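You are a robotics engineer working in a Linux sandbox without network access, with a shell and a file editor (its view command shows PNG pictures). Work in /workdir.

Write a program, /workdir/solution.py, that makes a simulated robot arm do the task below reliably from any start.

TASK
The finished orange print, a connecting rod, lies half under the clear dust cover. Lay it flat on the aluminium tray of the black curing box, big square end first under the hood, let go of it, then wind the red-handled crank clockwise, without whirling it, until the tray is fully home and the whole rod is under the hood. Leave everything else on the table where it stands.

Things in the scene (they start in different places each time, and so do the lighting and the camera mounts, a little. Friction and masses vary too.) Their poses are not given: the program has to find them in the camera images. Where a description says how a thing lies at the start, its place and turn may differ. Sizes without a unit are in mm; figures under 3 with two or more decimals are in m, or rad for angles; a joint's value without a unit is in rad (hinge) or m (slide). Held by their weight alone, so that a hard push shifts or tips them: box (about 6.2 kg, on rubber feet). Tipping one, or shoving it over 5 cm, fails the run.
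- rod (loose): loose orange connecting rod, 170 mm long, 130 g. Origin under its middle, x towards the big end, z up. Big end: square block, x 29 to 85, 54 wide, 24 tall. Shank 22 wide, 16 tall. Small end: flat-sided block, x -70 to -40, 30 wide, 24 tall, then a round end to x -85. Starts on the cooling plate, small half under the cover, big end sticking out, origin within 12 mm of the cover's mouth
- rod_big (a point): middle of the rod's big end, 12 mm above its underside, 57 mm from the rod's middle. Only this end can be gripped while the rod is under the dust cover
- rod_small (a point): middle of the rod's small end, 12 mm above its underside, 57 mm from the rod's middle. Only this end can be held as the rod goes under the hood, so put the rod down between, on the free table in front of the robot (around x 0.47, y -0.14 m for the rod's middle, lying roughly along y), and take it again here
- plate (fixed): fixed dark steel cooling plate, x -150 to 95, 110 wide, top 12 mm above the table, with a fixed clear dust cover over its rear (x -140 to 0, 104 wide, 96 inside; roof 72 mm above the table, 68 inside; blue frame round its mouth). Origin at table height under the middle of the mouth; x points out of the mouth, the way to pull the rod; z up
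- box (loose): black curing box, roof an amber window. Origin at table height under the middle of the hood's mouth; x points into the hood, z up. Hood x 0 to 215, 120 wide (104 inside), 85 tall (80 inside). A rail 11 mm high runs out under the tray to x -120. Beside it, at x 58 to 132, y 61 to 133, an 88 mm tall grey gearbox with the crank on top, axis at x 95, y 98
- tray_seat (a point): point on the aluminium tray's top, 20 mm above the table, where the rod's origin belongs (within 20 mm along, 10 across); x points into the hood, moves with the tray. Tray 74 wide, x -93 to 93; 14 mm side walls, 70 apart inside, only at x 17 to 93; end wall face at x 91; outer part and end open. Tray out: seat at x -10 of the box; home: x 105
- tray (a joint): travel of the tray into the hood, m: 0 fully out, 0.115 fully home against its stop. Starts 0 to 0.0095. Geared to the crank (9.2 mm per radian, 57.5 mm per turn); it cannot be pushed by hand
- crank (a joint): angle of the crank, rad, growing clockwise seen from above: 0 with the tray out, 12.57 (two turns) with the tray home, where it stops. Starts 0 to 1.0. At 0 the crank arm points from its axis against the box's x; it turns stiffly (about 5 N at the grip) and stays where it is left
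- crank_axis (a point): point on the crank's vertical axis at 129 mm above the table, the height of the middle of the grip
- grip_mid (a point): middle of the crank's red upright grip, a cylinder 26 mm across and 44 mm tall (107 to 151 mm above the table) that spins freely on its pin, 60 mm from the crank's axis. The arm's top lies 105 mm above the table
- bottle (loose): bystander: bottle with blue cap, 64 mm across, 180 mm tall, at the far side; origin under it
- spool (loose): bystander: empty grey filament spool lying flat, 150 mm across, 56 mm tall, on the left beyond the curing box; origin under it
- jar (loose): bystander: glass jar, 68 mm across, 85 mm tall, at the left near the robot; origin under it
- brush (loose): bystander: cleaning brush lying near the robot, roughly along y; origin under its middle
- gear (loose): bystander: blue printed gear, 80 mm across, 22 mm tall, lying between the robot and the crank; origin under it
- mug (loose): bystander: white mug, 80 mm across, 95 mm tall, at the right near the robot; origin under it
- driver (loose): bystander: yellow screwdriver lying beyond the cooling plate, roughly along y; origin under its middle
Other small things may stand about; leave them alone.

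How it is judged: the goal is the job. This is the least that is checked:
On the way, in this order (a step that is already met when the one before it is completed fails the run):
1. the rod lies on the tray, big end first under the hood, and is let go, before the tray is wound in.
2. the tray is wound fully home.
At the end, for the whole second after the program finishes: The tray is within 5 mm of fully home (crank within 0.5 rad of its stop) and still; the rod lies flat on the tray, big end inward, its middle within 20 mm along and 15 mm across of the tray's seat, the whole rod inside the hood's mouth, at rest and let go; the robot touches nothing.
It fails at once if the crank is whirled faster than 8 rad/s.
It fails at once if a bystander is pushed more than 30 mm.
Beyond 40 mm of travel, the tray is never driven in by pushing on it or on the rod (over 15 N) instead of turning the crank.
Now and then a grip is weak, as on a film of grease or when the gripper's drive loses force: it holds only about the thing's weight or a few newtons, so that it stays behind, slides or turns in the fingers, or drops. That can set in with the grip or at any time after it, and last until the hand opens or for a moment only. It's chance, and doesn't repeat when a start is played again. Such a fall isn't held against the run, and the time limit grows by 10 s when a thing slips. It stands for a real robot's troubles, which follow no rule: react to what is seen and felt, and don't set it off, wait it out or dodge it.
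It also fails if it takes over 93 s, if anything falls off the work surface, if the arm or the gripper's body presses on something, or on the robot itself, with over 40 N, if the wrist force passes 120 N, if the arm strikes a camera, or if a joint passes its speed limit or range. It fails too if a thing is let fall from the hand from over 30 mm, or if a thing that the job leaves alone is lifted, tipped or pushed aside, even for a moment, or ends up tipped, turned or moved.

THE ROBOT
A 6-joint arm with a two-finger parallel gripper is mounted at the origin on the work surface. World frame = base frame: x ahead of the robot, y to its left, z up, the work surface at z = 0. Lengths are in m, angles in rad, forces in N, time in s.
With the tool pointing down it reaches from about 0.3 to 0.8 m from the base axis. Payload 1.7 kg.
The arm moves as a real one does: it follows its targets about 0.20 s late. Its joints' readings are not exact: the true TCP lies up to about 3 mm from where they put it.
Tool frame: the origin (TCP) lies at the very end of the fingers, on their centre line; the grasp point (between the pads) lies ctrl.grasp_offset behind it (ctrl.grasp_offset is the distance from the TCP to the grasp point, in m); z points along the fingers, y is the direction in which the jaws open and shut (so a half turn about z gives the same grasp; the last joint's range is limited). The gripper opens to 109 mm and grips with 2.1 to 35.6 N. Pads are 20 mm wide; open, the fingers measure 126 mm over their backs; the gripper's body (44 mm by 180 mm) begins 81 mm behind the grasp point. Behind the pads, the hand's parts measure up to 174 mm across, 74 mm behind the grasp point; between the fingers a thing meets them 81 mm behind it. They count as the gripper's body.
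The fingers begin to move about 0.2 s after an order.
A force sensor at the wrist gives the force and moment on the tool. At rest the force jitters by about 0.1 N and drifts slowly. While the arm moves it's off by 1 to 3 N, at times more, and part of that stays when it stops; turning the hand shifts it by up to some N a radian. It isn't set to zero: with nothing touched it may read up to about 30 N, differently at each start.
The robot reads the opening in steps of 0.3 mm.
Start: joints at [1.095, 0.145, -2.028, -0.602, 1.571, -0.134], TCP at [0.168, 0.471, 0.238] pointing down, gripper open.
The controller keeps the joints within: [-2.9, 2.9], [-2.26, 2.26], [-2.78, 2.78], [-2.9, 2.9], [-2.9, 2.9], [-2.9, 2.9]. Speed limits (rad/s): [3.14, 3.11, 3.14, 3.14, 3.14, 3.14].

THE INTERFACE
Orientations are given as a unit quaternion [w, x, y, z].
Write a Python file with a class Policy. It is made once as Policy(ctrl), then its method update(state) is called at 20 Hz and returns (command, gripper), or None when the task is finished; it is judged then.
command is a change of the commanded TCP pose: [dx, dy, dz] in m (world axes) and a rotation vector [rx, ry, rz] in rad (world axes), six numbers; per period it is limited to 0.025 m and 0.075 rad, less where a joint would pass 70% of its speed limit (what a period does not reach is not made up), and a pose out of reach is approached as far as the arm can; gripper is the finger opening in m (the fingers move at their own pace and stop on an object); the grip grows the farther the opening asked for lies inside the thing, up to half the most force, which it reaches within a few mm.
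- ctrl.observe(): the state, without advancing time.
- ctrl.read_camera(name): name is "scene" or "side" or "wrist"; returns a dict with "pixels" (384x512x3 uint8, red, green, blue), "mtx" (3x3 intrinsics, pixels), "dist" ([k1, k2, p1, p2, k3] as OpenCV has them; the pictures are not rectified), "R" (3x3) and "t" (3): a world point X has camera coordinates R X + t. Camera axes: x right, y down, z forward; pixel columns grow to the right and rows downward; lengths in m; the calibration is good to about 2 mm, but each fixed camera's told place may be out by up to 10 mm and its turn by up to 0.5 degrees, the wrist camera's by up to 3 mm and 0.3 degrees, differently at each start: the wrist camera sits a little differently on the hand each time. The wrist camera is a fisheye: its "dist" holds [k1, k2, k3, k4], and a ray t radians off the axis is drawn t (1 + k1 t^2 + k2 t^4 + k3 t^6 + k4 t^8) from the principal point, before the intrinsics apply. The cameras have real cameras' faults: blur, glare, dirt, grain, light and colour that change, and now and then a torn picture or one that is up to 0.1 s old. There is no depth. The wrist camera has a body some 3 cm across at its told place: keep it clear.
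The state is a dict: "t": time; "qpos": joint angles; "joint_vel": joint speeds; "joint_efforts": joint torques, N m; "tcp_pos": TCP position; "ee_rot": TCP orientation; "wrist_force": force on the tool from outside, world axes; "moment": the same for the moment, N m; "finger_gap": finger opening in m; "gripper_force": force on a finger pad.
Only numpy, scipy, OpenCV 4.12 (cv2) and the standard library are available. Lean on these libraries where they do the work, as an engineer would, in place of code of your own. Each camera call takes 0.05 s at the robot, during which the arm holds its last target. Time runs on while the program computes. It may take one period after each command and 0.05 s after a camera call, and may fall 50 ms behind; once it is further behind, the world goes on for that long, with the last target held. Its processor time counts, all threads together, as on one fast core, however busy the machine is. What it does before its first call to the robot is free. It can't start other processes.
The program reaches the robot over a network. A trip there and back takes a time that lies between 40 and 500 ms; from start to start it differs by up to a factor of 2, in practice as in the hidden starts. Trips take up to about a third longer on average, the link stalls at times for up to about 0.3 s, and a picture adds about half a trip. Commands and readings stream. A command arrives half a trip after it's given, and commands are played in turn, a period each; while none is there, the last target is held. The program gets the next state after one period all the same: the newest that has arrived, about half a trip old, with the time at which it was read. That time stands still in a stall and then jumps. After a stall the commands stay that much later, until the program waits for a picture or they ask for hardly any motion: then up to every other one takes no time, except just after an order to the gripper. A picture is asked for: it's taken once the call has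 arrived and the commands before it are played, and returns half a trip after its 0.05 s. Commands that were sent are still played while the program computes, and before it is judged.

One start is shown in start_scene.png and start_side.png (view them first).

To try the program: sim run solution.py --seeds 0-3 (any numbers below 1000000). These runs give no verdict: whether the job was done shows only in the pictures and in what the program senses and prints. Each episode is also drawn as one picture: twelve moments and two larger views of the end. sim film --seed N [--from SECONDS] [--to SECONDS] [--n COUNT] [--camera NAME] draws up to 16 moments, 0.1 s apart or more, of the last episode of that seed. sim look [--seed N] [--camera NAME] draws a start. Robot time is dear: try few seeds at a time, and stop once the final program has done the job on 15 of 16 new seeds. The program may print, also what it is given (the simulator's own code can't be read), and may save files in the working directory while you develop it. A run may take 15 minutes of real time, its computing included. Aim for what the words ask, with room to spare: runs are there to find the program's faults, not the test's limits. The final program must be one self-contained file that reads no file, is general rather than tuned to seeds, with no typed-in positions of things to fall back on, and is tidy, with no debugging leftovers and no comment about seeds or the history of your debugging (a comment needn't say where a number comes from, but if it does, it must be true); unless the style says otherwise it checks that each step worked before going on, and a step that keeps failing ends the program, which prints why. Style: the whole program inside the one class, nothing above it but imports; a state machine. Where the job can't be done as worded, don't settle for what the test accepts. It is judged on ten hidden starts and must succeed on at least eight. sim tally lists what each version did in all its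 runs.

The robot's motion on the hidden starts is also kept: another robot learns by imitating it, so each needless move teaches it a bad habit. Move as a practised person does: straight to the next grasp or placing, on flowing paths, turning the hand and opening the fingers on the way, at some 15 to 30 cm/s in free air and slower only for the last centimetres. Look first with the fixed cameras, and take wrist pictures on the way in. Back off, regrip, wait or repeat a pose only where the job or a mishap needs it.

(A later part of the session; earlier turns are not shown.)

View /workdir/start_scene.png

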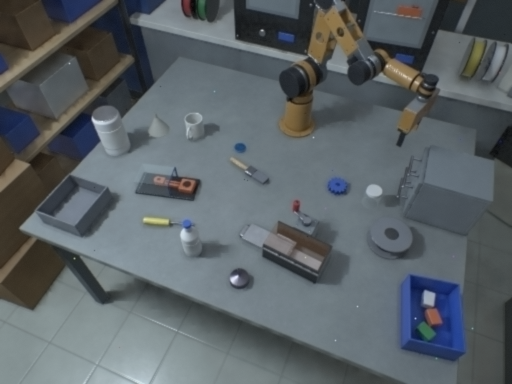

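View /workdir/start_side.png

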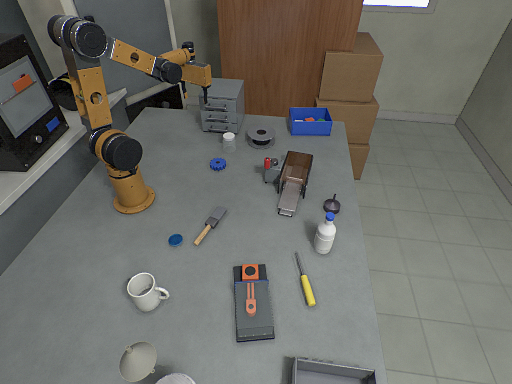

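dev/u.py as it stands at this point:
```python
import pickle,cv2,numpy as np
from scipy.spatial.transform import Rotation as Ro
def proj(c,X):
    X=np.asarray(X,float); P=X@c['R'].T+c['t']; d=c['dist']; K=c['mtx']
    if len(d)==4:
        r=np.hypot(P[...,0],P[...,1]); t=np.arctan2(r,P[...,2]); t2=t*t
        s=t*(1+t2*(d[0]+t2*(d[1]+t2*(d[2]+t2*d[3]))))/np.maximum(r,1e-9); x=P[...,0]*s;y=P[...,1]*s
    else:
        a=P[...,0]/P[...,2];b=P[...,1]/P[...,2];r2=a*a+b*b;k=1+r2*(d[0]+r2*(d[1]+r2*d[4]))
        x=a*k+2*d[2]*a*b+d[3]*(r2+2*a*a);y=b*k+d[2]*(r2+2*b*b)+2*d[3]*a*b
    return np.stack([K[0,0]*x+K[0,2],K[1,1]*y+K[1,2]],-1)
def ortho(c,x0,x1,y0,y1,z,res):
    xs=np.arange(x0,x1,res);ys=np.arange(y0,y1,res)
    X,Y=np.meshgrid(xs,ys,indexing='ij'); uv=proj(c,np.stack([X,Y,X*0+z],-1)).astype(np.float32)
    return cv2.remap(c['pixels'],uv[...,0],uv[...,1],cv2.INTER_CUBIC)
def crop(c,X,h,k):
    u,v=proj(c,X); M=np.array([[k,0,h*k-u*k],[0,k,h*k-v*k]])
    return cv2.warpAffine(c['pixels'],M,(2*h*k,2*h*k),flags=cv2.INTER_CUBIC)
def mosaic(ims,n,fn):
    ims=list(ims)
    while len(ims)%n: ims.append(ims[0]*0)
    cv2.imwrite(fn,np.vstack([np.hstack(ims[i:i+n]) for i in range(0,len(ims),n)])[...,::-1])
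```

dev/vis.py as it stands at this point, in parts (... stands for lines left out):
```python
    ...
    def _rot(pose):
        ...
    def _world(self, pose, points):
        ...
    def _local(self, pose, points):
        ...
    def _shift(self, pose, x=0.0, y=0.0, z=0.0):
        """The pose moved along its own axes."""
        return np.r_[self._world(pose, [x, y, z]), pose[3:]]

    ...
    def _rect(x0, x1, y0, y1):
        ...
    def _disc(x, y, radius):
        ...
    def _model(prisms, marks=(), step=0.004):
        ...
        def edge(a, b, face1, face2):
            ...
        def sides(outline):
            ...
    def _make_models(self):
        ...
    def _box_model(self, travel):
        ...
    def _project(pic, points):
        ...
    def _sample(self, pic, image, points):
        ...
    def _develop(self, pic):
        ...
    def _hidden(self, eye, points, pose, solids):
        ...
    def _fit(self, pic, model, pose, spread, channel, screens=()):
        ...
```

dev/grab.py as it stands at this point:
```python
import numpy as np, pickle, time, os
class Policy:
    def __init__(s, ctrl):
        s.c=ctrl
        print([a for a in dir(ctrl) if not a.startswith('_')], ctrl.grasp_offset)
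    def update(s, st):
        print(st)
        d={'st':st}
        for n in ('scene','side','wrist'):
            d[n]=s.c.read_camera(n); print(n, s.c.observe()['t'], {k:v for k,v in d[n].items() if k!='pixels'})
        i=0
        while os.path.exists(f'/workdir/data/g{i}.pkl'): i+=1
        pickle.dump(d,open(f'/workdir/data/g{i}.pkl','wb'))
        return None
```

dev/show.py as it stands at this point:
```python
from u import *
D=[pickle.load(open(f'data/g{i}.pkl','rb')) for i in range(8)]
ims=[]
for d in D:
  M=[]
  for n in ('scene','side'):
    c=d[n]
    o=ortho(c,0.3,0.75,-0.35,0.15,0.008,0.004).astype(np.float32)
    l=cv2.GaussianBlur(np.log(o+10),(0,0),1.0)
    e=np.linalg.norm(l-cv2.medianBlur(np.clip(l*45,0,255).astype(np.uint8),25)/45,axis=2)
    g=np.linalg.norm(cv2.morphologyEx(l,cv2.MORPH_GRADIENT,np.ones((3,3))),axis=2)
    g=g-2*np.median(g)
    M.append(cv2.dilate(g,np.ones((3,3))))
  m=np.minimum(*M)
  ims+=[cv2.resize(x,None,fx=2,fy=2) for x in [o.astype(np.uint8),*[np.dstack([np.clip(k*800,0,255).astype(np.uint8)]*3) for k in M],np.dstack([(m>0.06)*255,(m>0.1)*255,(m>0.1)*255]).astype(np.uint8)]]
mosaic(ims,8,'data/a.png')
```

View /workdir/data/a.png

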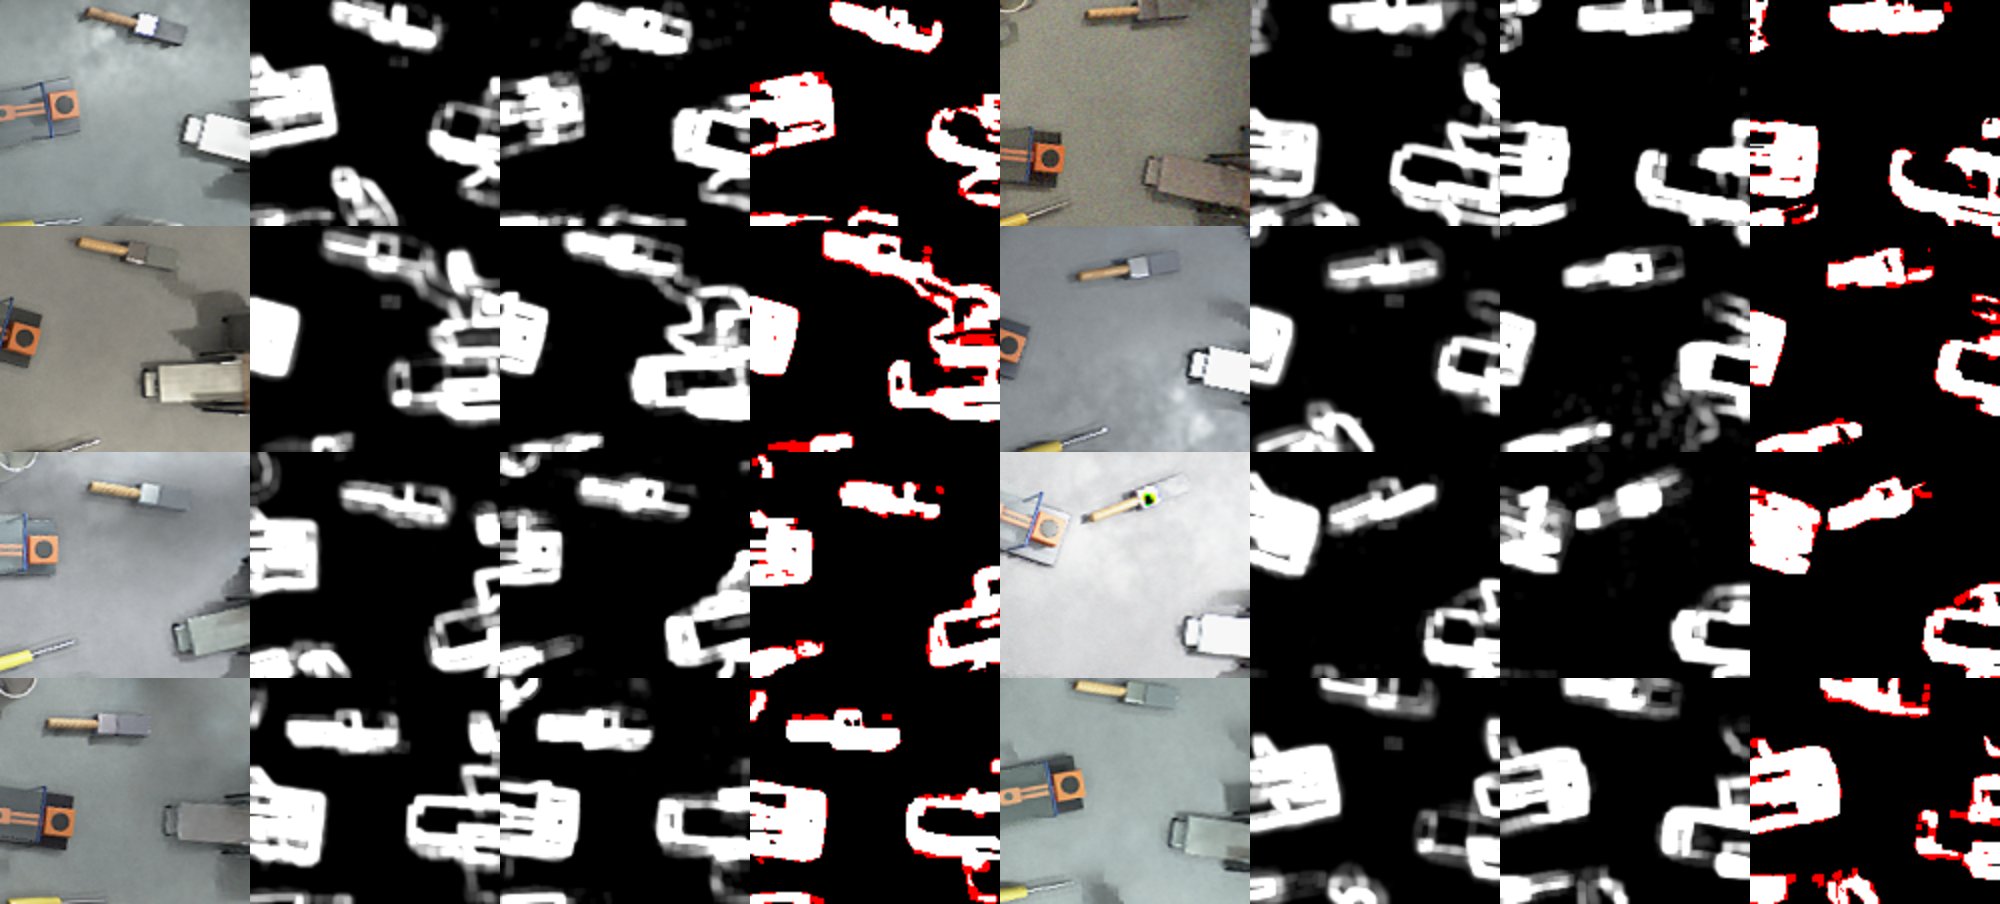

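```bash
cd /workdir; cat > solution.py <<'E'
import cv2
import numpy as np
from scipy.spatial.transform import Rotation
from scipy.stats import qmc


class Policy:
    """Draws the rod from under its cover, regrips it, lays it on the tray and winds the tray home.

    A state machine: each state is a generator that yields once per control period and returns
    the name of the next state.

        survey -> pick -> draw_out -> pick -> load -> take_crank -> wind -> confirm -> done

    A rod that slips goes through set_down and back to pick; a lost crank goes back to take_crank.

    A pose is (x, y, z, yaw, pitch). The hand's pose has its origin at the TCP, x towards the wrist
    camera and z up the fingers, so that hand and rod have the same axes in a grip. Shapes are
    written in mm, everything else is in m, rad, N and s.
    """

    PERIOD = 0.05
    MAX_VISITS = {"survey": 3, "pick": 10, "draw_out": 4, "load": 4, "set_down": 6,
                  "take_crank": 6, "wind": 5, "confirm": 3}
    FAST, CAREFUL, SLOW = 0.28, 0.15, 0.08
    BUMP = 8.0                              # force that counts as a collision
    TABLE = (0.25, 0.85, -0.60, 0.50)       # the part of the table that is searched

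    BIG, SMALL = 0.057, -0.055              # where along the rod it is gripped
    WIDTH = {BIG: 0.054, SMALL: 0.030}
    TIP_HEIGHT = 0.005                      # fingertips above the rod's underside
    CARRY_HEIGHT = 0.030                    # rod's underside: over the tray, under the cover's roof
    PUT_DOWN = np.array([0.47, -0.14])      # the area that the task names for the regrip
    SEAT_OUT, TRAY_TOP = -0.010, 0.020
    AXIS = np.array([0.095, 0.098, 0.0])
    CRANK_RADIUS, CRANK_STOP, GEAR = 0.060, 4 * np.pi, 0.115 / (4 * np.pi)
    GRIP_WIDTH, GRIP_MID, GRIP_CLEAR = 0.026, 0.129, 0.170

    def __init__(self, ctrl):
        self.trials = (2 * qmc.Sobol(5, scramble=False).random(4096) - 1).astype(np.float32)
        self._make_models()
        self.ctrl = ctrl
        self.state, self.activity = "survey", None
        self.visits = dict.fromkeys(self.MAX_VISITS, 0)
        self.trouble = ""
        self.now = self.target = self.mount = None
        self.plan = np.zeros((0, 5))        # changes of the hand's target, one row per period
        self.opening = 0.109
        self.force = self.force_zero = np.zeros(3)
        self.rod = self.plate = self.box = self.clutter = None
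        self.held = None                    # the rod's pose in the hand
        self.angle = 0.0                    # of the crank
        self.aim = 0.0                      # how far to the side the camera sees a centred thing

    def update(self, state):
        self.now = state
        self.force = 0.5 * (self.force + state["wrist_force"])
        if self.target is None:
            self.target, self.force = self._hand(), np.array(state["wrist_force"])
        while self.state != "done":
            if self.activity is None:
                self.visits[self.state] += 1
                if self.visits[self.state] > self.MAX_VISITS[self.state]:
                    print(f"Giving up in step '{self.state}': {self.trouble}")
                    return None
                self.activity = getattr(self, "_" + self.state)()
            try:
                next(self.activity)
                return self._command(), self.opening
            except StopIteration as end:
                self.state, self.activity = end.value, None
        return None

    def _retry(self, state, why):
        self.trouble = why
        print(f"{self.now['t']:.1f} s: {why}")
        return state

    # ------------------------------------------------------------------ states

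    def _survey(self):
        """Finds rod, box and crank roughly, and the free table, with the fixed cameras."""
        wrist = self.ctrl.read_camera("wrist")
        pics = [self._picture("scene"), self._picture("side")]
        yield
        self.target, self.force_zero = self._hand(), self.force
        self.mount = (wrist["R"] @ self._rot(self.target),
                      self._local(self.target, -wrist["R"].T @ wrist["t"]))
        rod, box = self._spot_rod(pics), self._spot_box(pics)
        if rod is None or box is None:
            return self._retry("survey", "the fixed cameras do not show rod, box and crank")
        self.rod, self.plate = rod, rod * [1, 1, 0, 1, 0]
        self.box, self.angle = box
        self.clutter = self._find_clutter(pics)
        return "pick"

    def _pick(self):
        """Grips the rod: by its big end while it is on the plate, else by its small end."""
        self.rod = self._resting(self.rod)
        end = self._free_end()
        hover = self._shift(self.rod, end) * [1, 1, 1, 1, 0]
        hover[2] += 0.065 if end == self.BIG else 0.045
        self.opening = max(self.WIDTH[end] + 0.034, 0.076)
        yield from self._travel(hover)

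        pic = self._picture("wrist")
        rod = self._find_rod(pic)
        if rod is None:
            self._glide(self.goal() + [0, 0, 0.05, 0, 0], self.CAREFUL)
            yield from self._follow()
            rod = self._spot_rod([self._picture("scene"), self._picture("side")])
            self.rod = self.rod if rod is None else rod
            return self._retry("pick", "the wrist camera does not show the rod")
        self.rod = rod
        if not self.visits["draw_out"]:
            plate, match = self._fit(pic, self.plate_model, rod * [1, 1, 0, 1, 0],
                                     [0.018, 0.018, 0.002, 0.12, 0], "colour")
            self.plate = (plate if match > 0.7 else rod) * [1, 1, 0, 1, 0]
        if self._seated():
            return "take_crank"
        grasp = self._shift(rod, end, 0, self.TIP_HEIGHT)
        along, across, _ = self._local(hover, grasp[:3])
        if self._free_end() != end or abs(along) > 0.05 or abs(across) > 0.03:
            return self._retry("pick", "the rod is not where it was expected")

        self._glide(grasp + [0, 0, 0.025, 0, 0], self.CAREFUL, ramp=0.25)
        self._glide(grasp, self.SLOW, ramp=0.25, overlap=0.2)
        if not (yield from self._close_on(self.WIDTH[end])):
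            return self._retry("pick", "the fingers did not close on the rod")
        self.held = np.array([-end, 0, -self.TIP_HEIGHT, 0, 0])
        return "draw_out" if end == self.BIG else "load"

    def _draw_out(self):
        """Draws the rod out from under the cover and lays it on the free table."""
        spot = self._free_spot()
        if spot is None:
            print("Giving up: there is no free place on the table to regrip the rod")
            yield from self._let_go()
            return "done"
        lifted = self._raised(self.rod, self.CARRY_HEIGHT)
        under_cover = max(0.0, 0.085 - self._local(self.plate, self.rod[:3])[0])
        self._carry(lifted, self.SLOW, ramp=0.2)
        self._carry(self._shift(lifted, under_cover), 0.2, overlap=0.25)
        self._carry(self._raised(spot, self.CARRY_HEIGHT), 0.2, overlap=0.4)
        self._carry(self._raised(spot, 0.001), self.SLOW, overlap=0.25)
        if not (yield from self._follow(self._carrying)):
            return self._retry("set_down", "the rod slipped or caught on its way out")
        self.rod = spot
        self.opening = self.now["finger_gap"] + 0.022
        yield from self._wait(0.15)
        self._find_box(self._picture("wrist"), 0.022, 0.08)
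        yield from self._let_go(self.opening)
        return "pick"

    def _load(self):
        """Carries the rod to the hood's mouth, checks it there and lays it on the tray."""
        seat = self._seat()
        short = min(0.0, max(-0.100, self._local(seat, self.rod[:3])[0]))
        self._carry(self._raised(self.rod, self.CARRY_HEIGHT), 0.12, ramp=0.25)
        self._carry(self._raised(self._shift(seat, short), self.CARRY_HEIGHT), 0.2, overlap=0.2)
        if not (yield from self._follow(self._carrying)):
            return self._retry("set_down", "the rod slipped or caught on its way to the tray")
        yield from self._wait(0.1)

        for _ in range(3):
            pic = self._picture("wrist")
            held = self._find_held(pic)
            if held is not None and self._find_box(pic, 0.012, 0.04, rod=True):
                break
            yield
        else:
            return self._retry("set_down", "rod and hood cannot be made out at the mouth")
        slid, self.held = held - self.held, held
        if abs(slid[0]) > 0.012 or abs(slid[2] - 0.085 * slid[4]) > 0.008:
            return self._retry("set_down", "the rod has slid or turned in the fingers")
        self.aim = self._world(held, [self.SMALL, 0, 0])[1]
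        self.held[[2, 4]] = -self.TIP_HEIGHT, 0

        seat = self._shift(self._seat(), -0.002)
        self._carry(self._raised(seat, self.CARRY_HEIGHT), self.CAREFUL)
        self._carry(self._raised(seat, self.TRAY_TOP + 0.001), 0.04, ramp=0.25, overlap=0.25)
        if not (yield from self._follow(self._carrying)):
            return self._retry("set_down", "the rod slipped or caught under the hood")
        self.rod = seat
        yield from self._let_go(0.066)
        return "take_crank"

    def _set_down(self):
        """After a slip: lowers what is still in the fingers and opens them for a fresh grip."""
        yield from self._wait(0.2)
        if self._holding(0.028):
            rest = self._resting(self.rod)
            drop = self.goal()[2] - self._world(rest, [-self.held[0], 0, self.TIP_HEIGHT])[2] - 0.002
            self.force_zero = self.force
            self._glide(self.goal() - [0, 0, max(drop, 0), 0, 0], 0.05)
            yield from self._follow(self._unhindered)
        yield from self._let_go(self.WIDTH[self.BIG if self.held[0] < 0 else self.SMALL] + 0.03)
        return "pick"

    def _take_crank(self):
        """Checks that the rod lies on the tray, and grips the crank."""
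        self.opening = 0.066
        hover = self._over_crank(self.GRIP_CLEAR)
        rise = self.goal()
        rise[2] = max(rise[2], self.GRIP_CLEAR + 0.005)
        self._glide(rise, self.FAST)
        self._glide(hover, self.FAST, overlap=0.55 if rise[2] - self.target[2] > 0.1 else 0.15)
        yield from self._follow()
        yield from self._wait(0.1)

        pic = self._picture("wrist")
        if not (self._find_box(pic, 0.008, 0.03) and self._find_crank(pic)):
            return self._retry("take_crank", "the wrist camera does not show the crank")
        if not self.visits["wind"]:
            rod = self._find_rod(pic)
            self.rod = self.rod if rod is None else rod
            if rod is None or not self._seated():
                return self._retry("pick", "the rod is not seated on the tray")

        self._glide(self._over_crank(self.GRIP_CLEAR - 0.015), self.CAREFUL, ramp=0.2)
        self._glide(self._over_crank(self.GRIP_MID - self.ctrl.grasp_offset), 0.12, ramp=0.25, overlap=0.2)
        if not (yield from self._close_on(self.GRIP_WIDTH)):
            return self._retry("take_crank", "the fingers did not close on the crank")
        return "wind"

    def _wind(self):
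        """Leads the crank round to its stop."""
        centre = self.target[:3] - self._crank_arm(self.angle)
        led = self.angle
        for turn in (self.CRANK_STOP - 0.02 - led) * self._profile((self.CRANK_STOP - led) / 2.6, 0.6):
            led += turn
            self.plan = np.r_[centre + self._crank_arm(led) - self.target[:3], 0, 0][None]
            yield
            if not self._holding(self.GRIP_WIDTH - 0.003) or self._load_felt() > 25:
                yield from self._let_go(0.066)
                return self._retry("take_crank", "the crank slipped from the fingers or jammed")
            self.angle = self._crank_angle(self.now["tcp_pos"] - centre, self.angle)
        yield from self._wait(0.2)
        self.angle = led
        yield from self._let_go(0.05)
        return "confirm"

    def _confirm(self):
        """Leaves the crank and checks that the tray is home with the rod under the hood."""
        self._glide(self._raised(self.goal(), self.GRIP_CLEAR + 0.01), self.CAREFUL)
        yield from self._follow()
        yield from self._wait(0.2)
        pic = self._picture("wrist")
        if not (self._find_box(pic, 0.008, 0.03) and self._find_crank(pic)):
            return self._retry("confirm", "the wrist camera does not show the crank")
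        if self.angle < self.CRANK_STOP - 0.15:
            return self._retry("take_crank", "the crank is short of its stop")
        self.rod = self._seat()
        rod = self._find_rod(pic)
        self.rod = self.rod if rod is None else rod
        if rod is None or not self._seated():
            return self._retry("confirm", "the rod is not seen on its seat under the hood")
        print("The rod is under the hood and the tray is home.")
        return "done"

    # ------------------------------------------------------------------ motion

    def _hand(self):
        """The hand's pose as the joints tell it."""
        ahead = Rotation.from_quat(self.now["ee_rot"], scalar_first=True).as_matrix()[:, 0]
        return np.r_[self.now["tcp_pos"], self._wrap(np.arctan2(ahead[1], ahead[0])), -np.arcsin(ahead[2])]

    def goal(self):
        return self.target + self.plan.sum(0)

    def _command(self):
        if not len(self.plan):
            return np.zeros(6)
        before, self.target, self.plan = self.target, self.target + self.plan[0], self.plan[1:]
        turn = Rotation.from_matrix(self._rot(self.target) @ self._rot(before).T)
        return np.r_[self.target[:3] - before[:3], turn.as_rotvec()]

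    def _profile(self, cruise, ramp):
        """Each period's share of a move that speeds up and slows down smoothly."""
        shares = np.convolve(np.ones(max(1, int(np.ceil(cruise / self.PERIOD)))),
                             np.hanning(round(ramp / self.PERIOD) + 2)[1:-1])
        return shares / shares.sum()

    def _glide(self, pose, speed, ramp=0.4, overlap=None):
        """Adds a straight move to the plan. It starts `overlap` seconds before the plan ends,
        which rounds the corner; by default at once."""
        change = pose - self.goal()
        cruise = max(np.linalg.norm(change[:3]) / speed, np.abs(change[3:]).max() / 0.7)
        move = self._profile(cruise, ramp)[:, None] * change
        start = 0 if overlap is None else max(0, len(self.plan) - round(overlap / self.PERIOD))
        start = max(start, len(self.plan) - len(move))
        self.plan = np.pad(self.plan, ((0, start + len(move) - len(self.plan)), (0, 0)))
        self.plan[start:] += move

    def _carry(self, rod, speed, **timing):
        """Like _glide, for the pose of the rod in the hand."""
        hand = rod - np.r_[0, 0, 0, self.held[3:]]
        self._glide(self._shift(hand, *-self.held[:3]), speed, **timing)

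    def _follow(self, fine=None, leave=0):
        """Plays the plan but for its last periods. If the check fails, the hand goes back to
        where it was then, as it runs on for a moment, and the result is False."""
        while len(self.plan) > leave:
            yield
            if fine and not fine():
                self.plan = self.plan[:0]
                self._glide(self._hand(), self.FAST, ramp=0.1)
                yield from self._follow()
                return False
        return True

    def _wait(self, seconds):
        for _ in range(round(seconds / self.PERIOD)):
            yield

    def _travel(self, hover):
        """Takes the empty hand to a pose above the rod, clear of the crank on a long way."""
        start = self.goal()
        if start[2] > self.GRIP_MID and np.linalg.norm(hover[:2] - start[:2]) > 0.08:
            via = self._raised(start + 0.6 * (hover - start), self.GRIP_CLEAR + 0.025)
            self._glide(via, self.FAST, ramp=0.6)
            self._glide(hover + [0, 0, 0.035, 0, 0], self.FAST, ramp=0.6, overlap=0.55)
            self._glide(hover, 0.12, overlap=0.45)
        else:
            self._glide(self._raised(start, hover[2]), self.CAREFUL, ramp=0.3)
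            self._glide(hover, 0.22, overlap=0.35)
        yield from self._follow(leave=1)

    def _close_on(self, width):
        """Finishes the descent and grips. If that fails, opens again and returns False."""
        before, self.force_zero = self.opening, self.force
        if (yield from self._follow(self._unhindered, leave=1)):
            self.opening = max(0.0, width - 0.02)
            for _ in range(40):
                yield
                if self.now["gripper_force"] > 8 or self.now["finger_gap"] < width - 0.006:
                    break
            yield
            if abs(self.now["finger_gap"] - width) < 0.004:
                return True
        yield from self._let_go(before)
        return False

    def _let_go(self, opening=0.109):
        self.opening = opening
        for _ in range(30):
            if self.now["finger_gap"] > opening - 0.016 and self.now["gripper_force"] < 0.5:
                break
            yield

    def _load_felt(self):
        return np.linalg.norm(self.force - self.force_zero)

    def _unhindered(self):
        return self._load_felt() < self.BUMP

    def _holding(self, width):
        return self.now["finger_gap"] > width

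    def _carrying(self):
        """Keeps track of the rod in the hand; False once it is lost or runs into something."""
        hand = self._hand()
        if not self._holding(self.WIDTH[self.BIG if self.held[0] < 0 else self.SMALL] - 0.004):
            return False
        self.rod = np.r_[self._world(hand, self.held[:3]), hand[3:] + self.held[3:]]
        return self._unhindered() or len(self.plan) < 2

    # ------------------------------------------------------------------ the scene

    def _seat(self):
        return self._shift(self.box, self.SEAT_OUT + self.GEAR * self.angle, 0, self.TRAY_TOP)

    def _seated(self):
        seat = self._seat()
        along, across, _ = self._local(seat, self.rod[:3])
        return abs(along) < 0.013 and abs(across) < 0.008 and abs(self.rod[3] - seat[3]) < 0.12

    def _free_end(self):
        x, y, _ = self._local(self.plate, self._world(self.rod, [-0.085, 0, 0]))
        return self.BIG if x < 0.097 and abs(y) < 0.075 else self.SMALL

    def _resting(self, rod):
        """The rod's pose with the height and slope at which table, plate, rail or tray bear it."""
        along = np.linspace(-0.082, 0.082, 24)
        line = self._world(rod * [1, 1, 1, 1, 0], np.outer(along, [1, 0, 0]))
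        ground = np.zeros(len(along))
        for pose, x0, x1, half_width, top in ((self.plate, -0.150, 0.095, 0.065, 0.012),
                                              (self.box, -0.120, 0.215, 0.035, 0.011),
                                              (self._seat(), -0.093, 0.093, 0.047, self.TRAY_TOP)):
            x, y, _ = self._local(pose, line).T
            ground[(x > x0) & (x < x1) & (abs(y) < half_width)] = top
        slopes = np.linspace(-0.3, 0.3, 61)
        heights = (ground + np.outer(slopes, along)).max(1)
        best = np.argmin(heights - 0.015 * slopes)      # the centre of mass as low as it gets
        return np.r_[rod[:2], heights[best], rod[3], slopes[best]]

    def _free_spot(self):
        """A rod pose near the named area, on the way to the tray, with room for the fingers."""
        x0, _, y0, _ = self.TABLE
        taken = self.clutter.copy()
        for pose, outline in ((self.plate, self._rect(-150, 95, -55, 55)),
                              (self.box, self._rect(-120, 215, -40, 40))):
            cells = (self._world(pose, np.c_[outline, np.zeros(4)])[:, 1::-1] - [y0, x0]) / 0.004
            cv2.fillPoly(taken, [np.rint(cells).astype(np.int32)], 1)
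        room = 0.004 * cv2.distanceTransform(1 - taken, cv2.DIST_L2, 5)
        footprint = np.array([[x, y, 0] for x in range(-65, 70, 12) for y in (-46, -23, 0, 23, 46)]
                             + [[-85, -10, 0], [-85, 10, 0], [85, -27, 0], [85, 27, 0]]) / 1000
        offsets = np.arange(-0.10, 0.141, 0.008)
        places = self.PUT_DOWN + np.stack(np.meshgrid(offsets, offsets), -1).reshape(-1, 2)
        mouth = self._shift(self._seat(), -0.1)
        detour = (np.linalg.norm(places - self.rod[:2], axis=1) + np.linalg.norm(places - mouth[:2], axis=1)
                  + 0.5 * np.linalg.norm(places - self.PUT_DOWN, axis=1))
        before_hood = self._local(mouth, np.c_[places, np.zeros(len(places))])[:, 0] < 0
        best, spot = np.inf, None
        for turn in (0.0, -0.2, 0.2):
            yaw = 0.5 * (self.rod[3] + self.box[3]) + turn
            points = places[:, None] + self._world(np.array([0, 0, 0, yaw, 0]), footprint)[:, :2]
            cells = np.rint((points - [x0, y0]) / 0.004).astype(int)
            clear = room[cells[..., 0], cells[..., 1]].min(1)
            cost = np.where(before_hood & (clear > 0.002),
                            detour + 0.15 * abs(turn) - 8 * np.minimum(clear, 0.022), np.inf)
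            if cost.min() < best:
                best, spot = cost.min(), np.r_[places[cost.argmin()], 0, yaw, 0]
        return spot

    def _crank_arm(self, angle):
        """From the crank's axis to its grip."""
        return self.CRANK_RADIUS * self._rot(self.box) @ [-np.cos(angle), np.sin(angle), 0]

    def _crank_angle(self, arm, near):
        x, y, _ = arm @ self._rot(self.box)
        return near + (np.arctan2(y, -x) - near + np.pi) % (2 * np.pi) - np.pi

    def _over_crank(self, height):
        grip = np.r_[self._world(self.box, self.AXIS) + self._crank_arm(self.angle), self.box[3:]]
        return self._raised(self._shift(grip, 0, -self.aim), height)

    # ------------------------------------------------------------------ finding things

    def _spot_rod(self, pics):
        """The rod's pose from the fixed cameras, or None."""
        warm = sum(np.minimum(self._overhead(p, p["warm"], 0.03, 0.005), 0.3) for p in pics)
        rough = self._raised(self._match(warm, self.rod_templates), 0.012)
        fits = [self._fit(p, self.rod_model, rough, [0.025, 0.025, 0, 0.2, 0], "orange") for p in pics]
        poses = [pose for pose, match in fits if match > 0.4]
        return np.mean(poses, axis=0) if poses else None

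    def _spot_box(self, pics):
        """The box's pose and the crank's angle from the fixed cameras, or None."""
        amber = sum(np.minimum(self._overhead(p, p["warm"], 0.085, 0.005), 0.08) for p in pics)
        roof = self._match(amber, self.roof_templates)
        red = sum(self._overhead(p, np.maximum(p["red"], 0), self.GRIP_MID, 0.005) for p in pics)
        column, row = cv2.minMaxLoc(cv2.GaussianBlur(red, (0, 0), 2))[3]
        grip = np.array([self.TABLE[0] + 0.005 * row, self.TABLE[2] + 0.005 * column, 0, 0, 0])
        if self._local(roof, grip[:3])[1] < 0:          # the crank is on the hood's left
            roof[3] = self._wrap(roof[3] + np.pi)
        found = []
        for pic in pics:
            box, match = self._fit(pic, self.hood_model, self._shift(roof, -0.105),
                                   [0.025, 0.025, 0, 0.14, 0], "colour")
            seen, _ = self._fit(pic, self.grip_model, grip, [0.02, 0.02, 0, 0, 0], "red")
            x, y, _ = self._local(box, seen[:3]) - self.AXIS
            if match > 0.4 and abs(np.hypot(x, y) - self.CRANK_RADIUS) < 0.015:
                found.append(np.r_[box, np.arctan2(y, -x)])
        if not found:
            return None
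        found = np.mean(found, axis=0)
        return found[:5], max(found[5], 0.0)

    def _find_clutter(self, pics):
        """Table cells of 4 mm in which both fixed cameras see an edge."""
        edges, square = [], np.ones((3, 3))
        for pic in pics:
            view = np.log(self._overhead(pic, pic["pixels"], 0.008, 0.004).astype(np.float32) + 10)
            edge = cv2.morphologyEx(cv2.GaussianBlur(view, (0, 0), 1), cv2.MORPH_GRADIENT, square)
            edge = np.linalg.norm(edge, axis=2)
            edges.append(cv2.dilate(edge - 2 * np.median(edge), square))
        return (np.minimum(*edges) > 0.06).astype(np.uint8)

    def _find_rod(self, pic):
        """The lying rod's pose in a wrist picture: near where it was, else anywhere; or None."""
        for anywhere in (False, True):
            rod = self.rod
            if anywhere:
                warm = np.minimum(pic["warm"], 0.4)
                body = self._project(pic, self._world(pic["hand"], [0.024, 0, 0.092]))
                warm[int(body[1]) - 8:] = 0
                rod = self._match(self._overhead(pic, warm, 0.03, 0.005), self.rod_templates)
            for spread in ([0.025, 0.025, 0.006, 0.2, 0], [0.006, 0.006, 0.006, 0.05, 0]):
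                rod, match = self._fit(pic, self.rod_model, self._resting(rod), spread, "orange")
            if match > 0.68:
                return self._resting(rod)
        return None

    def _find_held(self, pic):
        """The rod's pose in the hand, or None."""
        hand = pic["hand"]
        for droop in (0.0, 0.2):
            guess = self._shift(hand + np.r_[0, 0, 0, 0, droop], *self.held[:3])
            rod, match = self._fit(pic, self.rod_model, guess, [0.015, 0.015, 0.01, 0.05, 0.1], "orange")
            if match > 0.68:
                self.rod = rod
                return np.r_[self._local(hand, rod[:3]), rod[3:] - hand[3:]]
        return None

    def _find_box(self, pic, shift, turn, rod=False):
        """Refines the box's pose in a wrist picture; False if it does not show there."""
        screens = [(self.rod, self.rod_model[1])] if rod else []
        samples, solids = self.tray_model
        travel = np.array([self.SEAT_OUT + self.GEAR * self.angle, 0, 0])
        model = (np.vstack([self.hood_model[0], samples + np.outer([1, 0, 0, 0], travel)]),
                 np.vstack([self.hood_model[1], solids + travel]))
        box, match = self._fit(pic, model, self.box, [shift, shift, 0.0002, turn, 0], "colour", screens)
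        if match > 0.45:
            self.box = box * [1, 1, 0, 1, 0]
        return match > 0.45

    def _find_crank(self, pic):
        """Refines the crank's angle in a wrist picture; False if its grip does not show."""
        axis = self._world(self.box, self.AXIS)
        angles = self.angle + np.linspace(-np.pi, np.pi, 72)
        ring = [axis + self._crank_arm(a) + [0, 0, self.GRIP_MID] for a in angles]
        red = cv2.remap(cv2.GaussianBlur(pic["red"], (0, 0), 3),
                        self._project(pic, [ring]).astype(np.float32), None, cv2.INTER_LINEAR)
        guess = np.r_[axis + self._crank_arm(angles[red.argmax()]), 0, 0]
        grip, match = self._fit(pic, self.grip_model, guess, [0.008, 0.008, 0, 0, 0], "red")
        arm = (grip[:3] - axis) * [1, 1, 0]
        if match < 0.5 or abs(np.linalg.norm(arm) - self.CRANK_RADIUS) > 0.005:
            return False
        self.angle = self._crank_angle(arm, self.angle)
        return True

    # ------------------------------------------------------------------ pictures

    def _picture(self, camera):
        """A picture with its colour maps, balanced on the grey table, and what blocks its view."""
        pic = self.ctrl.read_camera(camera)
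        pic["eye"], pic["screens"] = -pic["R"].T @ pic["t"], []
        image = cv2.GaussianBlur(pic["pixels"].astype(np.float32), (0, 0), 0.7)
        grey = np.median(image[70:230:4, 150:360:4].reshape(-1, 3), axis=0)
        r, g, b = cv2.split(image / np.maximum(grey, 10))
        pic["colour"] = cv2.sqrt(cv2.merge([r, g, b]))
        pic["orange"], pic["red"] = r - b, (r - g - np.abs(g - b)) / np.sqrt(r + 0.1)
        pic["warm"] = np.maximum(np.minimum(2 * (r - g), r - b) / (r + g + b + 0.3), 0)
        if camera == "wrist":
            turn = pic["R"].T @ self.mount[0]
            pic["hand"] = np.r_[pic["eye"] - turn @ self.mount[1],
                                self._wrap(np.arctan2(turn[1, 0], turn[0, 0])), -np.arcsin(turn[2, 0])]
            y = 500 * self.now["finger_gap"]
            finger = np.array([[[-11, y - 1, 0], [11, y + 12, 92]], [[-11, y + 8, 30], [11, y + 30, 92]]])
            parts = np.vstack([[[[-24, -92, 92], [24, 92, 200]]], finger, finger * [1, -1, 1]])
            pic["screens"].append((pic["hand"], parts / 1000))
        return pic

    @staticmethod
    def _project(pic, points):
        seen = np.asarray(points) @ pic["R"].T + pic["t"]
        flat = np.maximum(seen.reshape(-1, 1, 3), [-np.inf, -np.inf, 1e-3])
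        lens = cv2.fisheye if len(pic["dist"]) == 4 else cv2
        pixels = lens.projectPoints(flat, np.zeros(3), np.zeros(3), pic["mtx"], pic["dist"])[0]
        return pixels.reshape(seen.shape[:-1] + (2,))

    def _overhead(self, pic, image, height, cell):
        """The image laid on a level plane over the table: rows along x, columns along y."""
        x0, x1, y0, y1 = self.TABLE
        plane = np.c_[cell * pic["R"][:, 1], cell * pic["R"][:, 0], pic["R"] @ [x0, y0, height] + pic["t"]]
        lens = cv2.fisheye if len(pic["dist"]) == 4 else cv2
        maps = lens.initUndistortRectifyMap(pic["mtx"], pic["dist"], np.eye(3), np.linalg.inv(plane),
                                            (round((y1 - y0) / cell), round((x1 - x0) / cell)), cv2.CV_32FC1)
        return cv2.remap(image, *maps, cv2.INTER_LINEAR)

    def _match(self, view, templates):
        """The pose of the template that fits an overhead view of 5 mm cells best."""
        scores = [cv2.minMaxLoc(cv2.filter2D(view, -1, kernel, borderType=cv2.BORDER_CONSTANT))
                  for _, kernel in templates]
        best = np.argmax([score[1] for score in scores])
        column, row = scores[best][3]
        return np.array([self.TABLE[0] + 0.005 * row, self.TABLE[2] + 0.005 * column, 0, templates[best][0], 0])

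    def _hidden(self, eye, points, pose, solids):
        """Which points lie behind one of the solid blocks of a thing at this pose."""
        start = self._local(pose, eye)
        reach = (solids - start)[..., None] / (self._local(pose, points) - start + 1e-9).T
        enter, leave = reach.min(1).max(1), reach.max(1).min(1)
        return ((enter < leave) & (enter < 1) & (leave > 0)).any(0)

    def _fit(self, pic, model, guess, spread, channel, screens=()):
        """Moves a model, by up to about `spread`, until its edges lie on the picture's: first a
        search over trial poses, then robust least squares. In a one-colour map only the outline
        counts, bright inside. Returns the pose and the share of its visible edges that were found."""
        (samples, solids), image = model, pic[channel]
        spread, pose = np.asarray(spread) + 1e-6, guess.copy()
        for reach, window in ((30, 1.5), (5, 1.0), (5, 0.8)):
            place, along, face1, face2 = (samples @ self._rot(pose).T).transpose(1, 0, 2)
            place = place + pose[:3]
            view = pic["eye"] - place
            front1, front2 = (face1 * view).sum(1) > 0, (face2 * view).sum(1) > 0
            seen = front1 != front2 if image.ndim == 2 else front1 | front2
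            seen &= view @ pic["R"][2] < -0.3 * np.linalg.norm(view, axis=1)
            for owner, blocks in ((pose, solids), *pic["screens"], *screens):
                seen &= ~self._hidden(pic["eye"], place, owner, blocks)
            if seen.sum() < 25:
                return guess, 0.0

            # How far each edge sample moves across its edge, in pixels, as the pose changes.
            nudged = [self._world(pose + d, samples[seen, 0]) for d in 1e-4 * np.eye(5)]
            uv = self._project(pic, [place[seen], (place + 1e-4 * along)[seen],
                                     (place + 1e-4 * (face1 + face2))[seen], *nudged])
            uv, tangent, outward, moved = uv[0], uv[1] - uv[0], uv[2] - uv[0], uv[3:] - uv[0]
            across = tangent[:, ::-1] * [1, -1] / (np.linalg.norm(tangent, axis=1, keepdims=True) + 1e-12)
            across *= np.where((across * outward).sum(1, keepdims=True) < 0, -1, 1)
            jacobian = (moved * across).sum(2).T / 1e-4 * spread

            # Edge strength on a line across each sample, in steps of half a pixel.
            steps = np.arange(-2 * reach, 2 * reach + 1) / 2
            lines = (uv[:, None] + steps[:, None] * across[:, None]).astype(np.float32)
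            slope = np.gradient(cv2.remap(image, lines, None, cv2.INTER_LINEAR,
                                          borderMode=cv2.BORDER_REPLICATE), axis=1)
            edges = np.maximum(-slope, 0) if image.ndim == 2 else np.linalg.norm(slope, axis=2)

            change = np.zeros(5)
            if reach > 5:
                noise = 3 * np.median(np.abs(slope)) + (0.02 if image.ndim == 2 else 0.012)
                votes = cv2.GaussianBlur(edges / (edges + noise), (9, 1), 1.5)[::2]
                index = self.trials @ (2 * jacobian[::2].T).astype(np.float32) + (2 * reach + 0.5)
                index = np.clip(index, 0, 4 * reach).astype(np.int32) + len(steps) * np.arange(len(votes))
                change += self.trials[votes.ravel()[index].sum(1).argmax()]
            for _ in range(6):
                expected = jacobian @ change
                near = edges ** 2 * np.exp(-0.5 * ((steps - expected[:, None]) / window) ** 2)
                strength = near.sum(1) / (5 * window)
                offset = near @ steps / (near.sum(1) + 1e-12) - expected
                weight = strength / (strength + noise ** 2) / (1 + offset ** 2)
                pull = jacobian.T @ (weight * offset) - 0.5 * ((pose - guess) / spread + change)
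                change += np.linalg.solve(jacobian.T * weight @ jacobian + 0.5 * np.eye(5), pull)
            pose += change * spread
        return pose, float(np.mean(weight > 0.3))

    # ------------------------------------------------------------------ shapes

    def _make_models(self):
        rect, disc = self._rect, self._disc
        big_end, shank = rect(29.3, 84.7, -26.7, 26.7), rect(-40, 29, -11, 11)
        small_end = np.vstack([disc(-70, 0, 15)[6:19], [[-0.04, -0.015], [-0.04, 0.015]]])
        self.rod_model = self._model(
            0.004, [(big_end, 0, 24), (shank, 0, 16)], [(small_end, 0, 24)],
            marks=[(disc(57, 0, 18.1), 24), (disc(-65, 0, 7.5), 24)])
        self.plate_model = self._model(0.006, [(rect(-150, 95, -55, 55), 0, 12)])
        self.grip_model = self._model(0.004, [], [(disc(0, 0, 13), 107, 151)])
        self.hood_model = self._model(
            0.009, [(rect(0, 215, 52, 60), 5, 85), (rect(0, 215, -60, -52), 5, 85),
                    (rect(207, 215, -52, 52), 5, 85), (rect(58, 132, 61, 133), 5, 88)],
            marks=[(rect(0, 207, -52, 52), 85), (disc(95, 98, 15), 108)])
        self.tray_model = self._model(0.007, [(rect(-93, 93, -37, 37), 17, 20)],
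                                      marks=[(rect(17, 93, -36.5, 36.5), 34)])
        self.rod_templates = self._templates([big_end, shank, small_end], range(-90, 270, 12))
        self.roof_templates = self._templates([rect(-105, 105, -54, 54)], range(0, 180, 9))

    @staticmethod
    def _model(step, solids, see_through=(), marks=()):
        """Edge samples of upright prisms (outline, bottom, top) and of flat dark marks (outline,
        height), and the blocks that hide things. A sample holds its place, its direction and the
        normals of the two faces that meet there."""
        up, samples = np.array([0.0, 0.0, 1.0]), []

        def edge(a, b, face1, face2):
            length = np.linalg.norm(b - a)
            n = max(1, round(length / step))
            samples.extend([a + (b - a) * (i + 0.5) / n, (b - a) / length, face1, face2] for i in range(n))

        def sides(outline, z):
            a = np.c_[outline, np.full(len(outline), z / 1000)]
            b = np.roll(a, -1, axis=0)
            out = np.cross(b - a, up) / np.linalg.norm(b - a, axis=1, keepdims=True)
            return zip(a, b, out, np.roll(out, 1, axis=0))

        for outline, bottom, top in (*solids, *see_through):
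            height = up * (top - bottom) / 1000
            for a, b, out, previous in sides(outline, bottom):
                edge(a, b, -up, out)
                edge(a + height, b + height, up, out)
                edge(a, a + height, previous, out)
        for outline, z in marks:
            for a, b, out, _ in sides(outline, z):
                edge(a, b, up, -up - 0.01 * out)
        blocks = [[np.r_[outline.min(0), bottom / 1000] + 5e-4, np.r_[outline.max(0), top / 1000] - 5e-4]
                  for outline, bottom, top in solids]
        return np.array(samples), np.array(blocks).reshape(-1, 2, 3)

    def _templates(self, outlines, degrees):
        """For each yaw, a kernel of 5 mm cells that sets a shape against its surroundings."""
        templates = []
        for yaw in np.radians(degrees):
            shape = np.zeros((55, 55), np.uint8)
            for outline in outlines:
                corners = self._world(np.array([0, 0, 0, yaw, 0]), np.c_[outline, np.zeros(len(outline))])
                cells = np.rint(16 * (corners[:, 1::-1] / 0.005 + 27)).astype(np.int32)
                cv2.fillPoly(shape, [cells], 255, shift=4)
            ring = cv2.dilate(shape, np.ones((7, 7))) - shape
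            templates.append((yaw, (shape / shape.sum() - ring / ring.sum()).astype(np.float32)))
        return templates

    @staticmethod
    def _rect(x0, x1, y0, y1):
        return np.array([[x0, y0], [x1, y0], [x1, y1], [x0, y1]]) / 1000

    @staticmethod
    def _disc(x, y, radius):
        angles = np.linspace(0, 2 * np.pi, 24, endpoint=False)
        return np.c_[x + radius * np.cos(angles), y + radius * np.sin(angles)] / 1000

    # ------------------------------------------------------------------ poses

    @staticmethod
    def _rot(pose):
        return Rotation.from_euler("ZY", pose[3:5]).as_matrix()

    @staticmethod
    def _wrap(yaw):
        """The same yaw within half a turn of the y axis, along which the job runs."""
        return (yaw + np.pi / 2) % (2 * np.pi) - np.pi / 2

    @staticmethod
    def _raised(pose, height):
        """The pose made level, at this height."""
        return np.r_[pose[:2], height, pose[3], 0.0]

    def _world(self, pose, points):
        return np.asarray(points) @ self._rot(pose).T + pose[:3]

    def _local(self, pose, points):
        return (np.asarray(points) - pose[:3]) @ self._rot(pose)

    def _shift(self, pose, x=0.0, y=0.0, z=0.0):
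        """The pose moved along its own axes."""
        return np.r_[self._world(pose, [x, y, z]), pose[3:]]
E
sed -i 's/self\.goal()/self._goal()/g; s/def goal(/def _goal(/' solution.py
cat > dev/off.py <<'E'
import sys,time; sys.path[:0]=['dev','.']
from u import *
from solution import Policy
np.set_printoptions(suppress=True,linewidth=200,precision=3)
class C:
    grasp_offset=.0115
    def __init__(s,d): s.d=d
    def read_camera(s,n): return dict(s.d[n])
class P(Policy):
    def _fit(s,pic,m,*a):
        t=time.time();r=super()._fit(pic,m,*a);print('   ',[k for k,v in vars(s).items() if v is m],r[0],round(r[1],2),round(time.time()-t,3));return r
if __name__=='__main__':
  ims=[]
  for i in range(8):
    d=pickle.load(open(f'data/g{i}.pkl','rb'));p=P(C(d));t=time.time()
    p.update(d['st']);p.update(d['st']);t=time.time()-t
    t1=time.time();s=p._free_spot()
    print(i,p.state,p.rod,p.box,round(p.angle,2),'spot',s,round(t,2),round(time.time()-t1,3))
    im=np.dstack([p.clutter*120]*3)
    cv2.polylines(im,[np.rint((p._world(s,np.c_[p._rect(-85,85,-27,27),np.zeros(4)])[:,1::-1]-[-.6,.25])/.004).astype(np.int32)],True,(255,128,0));ims.append(cv2.resize(im,None,fx=2,fy=2))
  mosaic(ims,3,'data/a.png')
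E
python3 dev/off.py
```

View /workdir/data/a.png

```text
    ['rod_model'] [ 0.503 -0.299  0.012  1.7   -0.   ] 0.71 0.018
    ['rod_model'] [ 0.519 -0.299  0.012  1.706  0.   ] 0.91 0.009
    ['hood_model'] [ 0.572  0.139  0.     1.317 -0.   ] 0.8 0.023
    ['grip_model'] [ 0.442  0.227  0.     0.    -0.   ] 1.0 0.004
    ['hood_model'] [ 0.584  0.138  0.     1.33  -0.   ] 0.91 0.016
    ['grip_model'] [ 0.458  0.227 -0.     0.     0.   ] 1.0 0.003
0 pick [ 0.511 -0.299  0.012  1.703  0.   ] [ 0.578  0.138  0.     1.324 -0.   ] 0.87 spot [ 0.474 -0.08   0.     1.513  0.   ] 0.18 0.006
    ['rod_model'] [ 0.6   -0.331  0.012  1.479 -0.   ] 0.67 0.008
    ['rod_model'] [ 0.609 -0.326  0.012  1.473  0.   ] 0.86 0.008
    ['hood_model'] [ 0.66   0.061  0.     1.365 -0.   ] 0.77 0.018
    ['grip_model'] [ 0.539  0.122  0.    -0.     0.   ] 0.41 0.003
    ['hood_model'] [ 0.664  0.059  0.     1.369 -0.   ] 0.89 0.018
    ['grip_model'] [ 0.553  0.125 -0.    -0.    -0.   ] 0.98 0.003
1 pick [ 0.605 -0.328  0.012  1.476  0.   ] [ 0.662  0.06   0.     1.367 -0.   ] 0.47 spot [ 0.514 -0.12   0.     1.421  0.   ] 0.15 0.006
    ['rod_model'] [ 0.509 -0.374  0.012  1.309 -0.   ] 0.7 0.008
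    ['rod_model'] [ 0.51  -0.372  0.012  1.3    0.   ] 0.9 0.008
    ['hood_model'] [0.608 0.06  0.    1.606 0.   ] 0.9 0.018
    ['grip_model'] [ 0.488  0.097 -0.     0.     0.   ] 1.0 0.003
    ['hood_model'] [ 0.615  0.052  0.     1.634 -0.   ] 0.95 0.019
    ['grip_model'] [ 0.487  0.09  -0.     0.    -0.   ] 1.0 0.003
2 pick [ 0.509 -0.373  0.012  1.304  0.   ] [0.611 0.056 0.    1.62  0.   ] 0.44 spot [ 0.506 -0.144  0.     1.462  0.   ] 0.16 0.006
    ['rod_model'] [ 0.512 -0.393  0.012  1.219 -0.   ] 0.69 0.009
    ['rod_model'] [ 0.52  -0.401  0.012  1.226  0.   ] 0.88 0.008
    ['hood_model'] [ 0.587  0.151 -0.     1.358  0.   ] 0.86 0.018
    ['grip_model'] [ 0.467  0.216  0.     0.    -0.   ] 0.96 0.003
    ['hood_model'] [ 0.597  0.15  -0.     1.384  0.   ] 0.96 0.017
    ['grip_model'] [ 0.484  0.214 -0.    -0.     0.   ] 1.0 0.003
3 pick [ 0.516 -0.397  0.012  1.223  0.   ] [ 0.592  0.15  -0.     1.371  0.   ] 0.49 spot [ 0.506 -0.144  0.     1.297  0.   ] 0.15 0.005
    ['rod_model'] [ 0.503 -0.329  0.012  1.578 -0.   ] 0.68 0.008
    ['rod_model'] [ 0.496 -0.338  0.012  1.57   0.   ] 0.84 0.007
    ['hood_model'] [0.654 0.13  0.    1.791 0.   ] 0.84 0.015
    ['grip_model'] [ 0.525  0.14  -0.    -0.     0.   ] 1.0 0.003
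    ['hood_model'] [ 0.649  0.115  0.     1.793 -0.   ] 0.96 0.017
    ['grip_model'] [ 0.525  0.131 -0.    -0.     0.   ] 1.0 0.003
4 pick [ 0.5   -0.333  0.012  1.574  0.   ] [ 0.651  0.123  0.     1.792 -0.   ] 0.39 spot [ 0.562 -0.128  0.     1.683  0.   ] 0.15 0.006
    ['rod_model'] [ 0.433 -0.339  0.012  1.213  0.   ] 0.65 0.01
    ['rod_model'] [ 0.436 -0.325  0.012  1.222  0.   ] 0.88 0.01
    ['hood_model'] [0.669 0.126 0.    1.455 0.   ] 0.84 0.023
    ['grip_model'] [ 0.551  0.18  -0.     0.     0.   ] 1.0 0.005
    ['hood_model'] [ 0.668  0.143  0.     1.457 -0.   ] 0.93 0.025
    ['grip_model'] [ 0.55   0.196 -0.    -0.    -0.   ] 1.0 0.005
5 pick [ 0.435 -0.332  0.012  1.217  0.   ] [ 0.668  0.134  0.     1.456 -0.   ] 0.43 spot [ 0.538 -0.128  0.     1.337  0.   ] 0.2 0.009
    ['rod_model'] [ 0.583 -0.319  0.012  1.474 -0.   ] 0.66 0.008
    ['rod_model'] [ 0.58  -0.307  0.012  1.465  0.   ] 0.89 0.008
    ['hood_model'] [ 0.594  0.091 -0.     1.508  0.   ] 0.79 0.017
    ['grip_model'] [ 0.495  0.13  -0.     0.     0.   ] 0.41 0.004
    ['hood_model'] [ 0.592  0.099  0.     1.511 -0.   ] 0.97 0.017
    ['grip_model'] [ 0.495  0.143 -0.    -0.     0.   ] 1.0 0.003
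6 pick [ 0.582 -0.313  0.012  1.469  0.   ] [ 0.593  0.095  0.     1.51  -0.   ] 0.04 spot [ 0.506 -0.12   0.     1.49   0.   ] 0.16 0.006
    ['rod_model'] [ 0.517 -0.287  0.012  1.752 -0.   ] 0.72 0.009
    ['rod_model'] [ 0.526 -0.287  0.012  1.756  0.   ] 0.89 0.007
    ['hood_model'] [0.621 0.114 0.    1.432 0.   ] 0.79 0.017
    ['grip_model'] [ 0.515  0.165 -0.    -0.     0.   ] 1.0 0.003
    ['hood_model'] [ 0.628  0.111  0.     1.468 -0.   ] 0.97 0.014
    ['grip_model'] [ 0.517  0.165 -0.    -0.     0.   ] 1.0 0.003
7 pick [ 0.522 -0.287  0.012  1.754  0.   ] [ 0.624  0.113  0.     1.45  -0.   ] 0.27 spot [ 0.49  -0.064  0.     1.602  0.   ] 0.15 0.006
```

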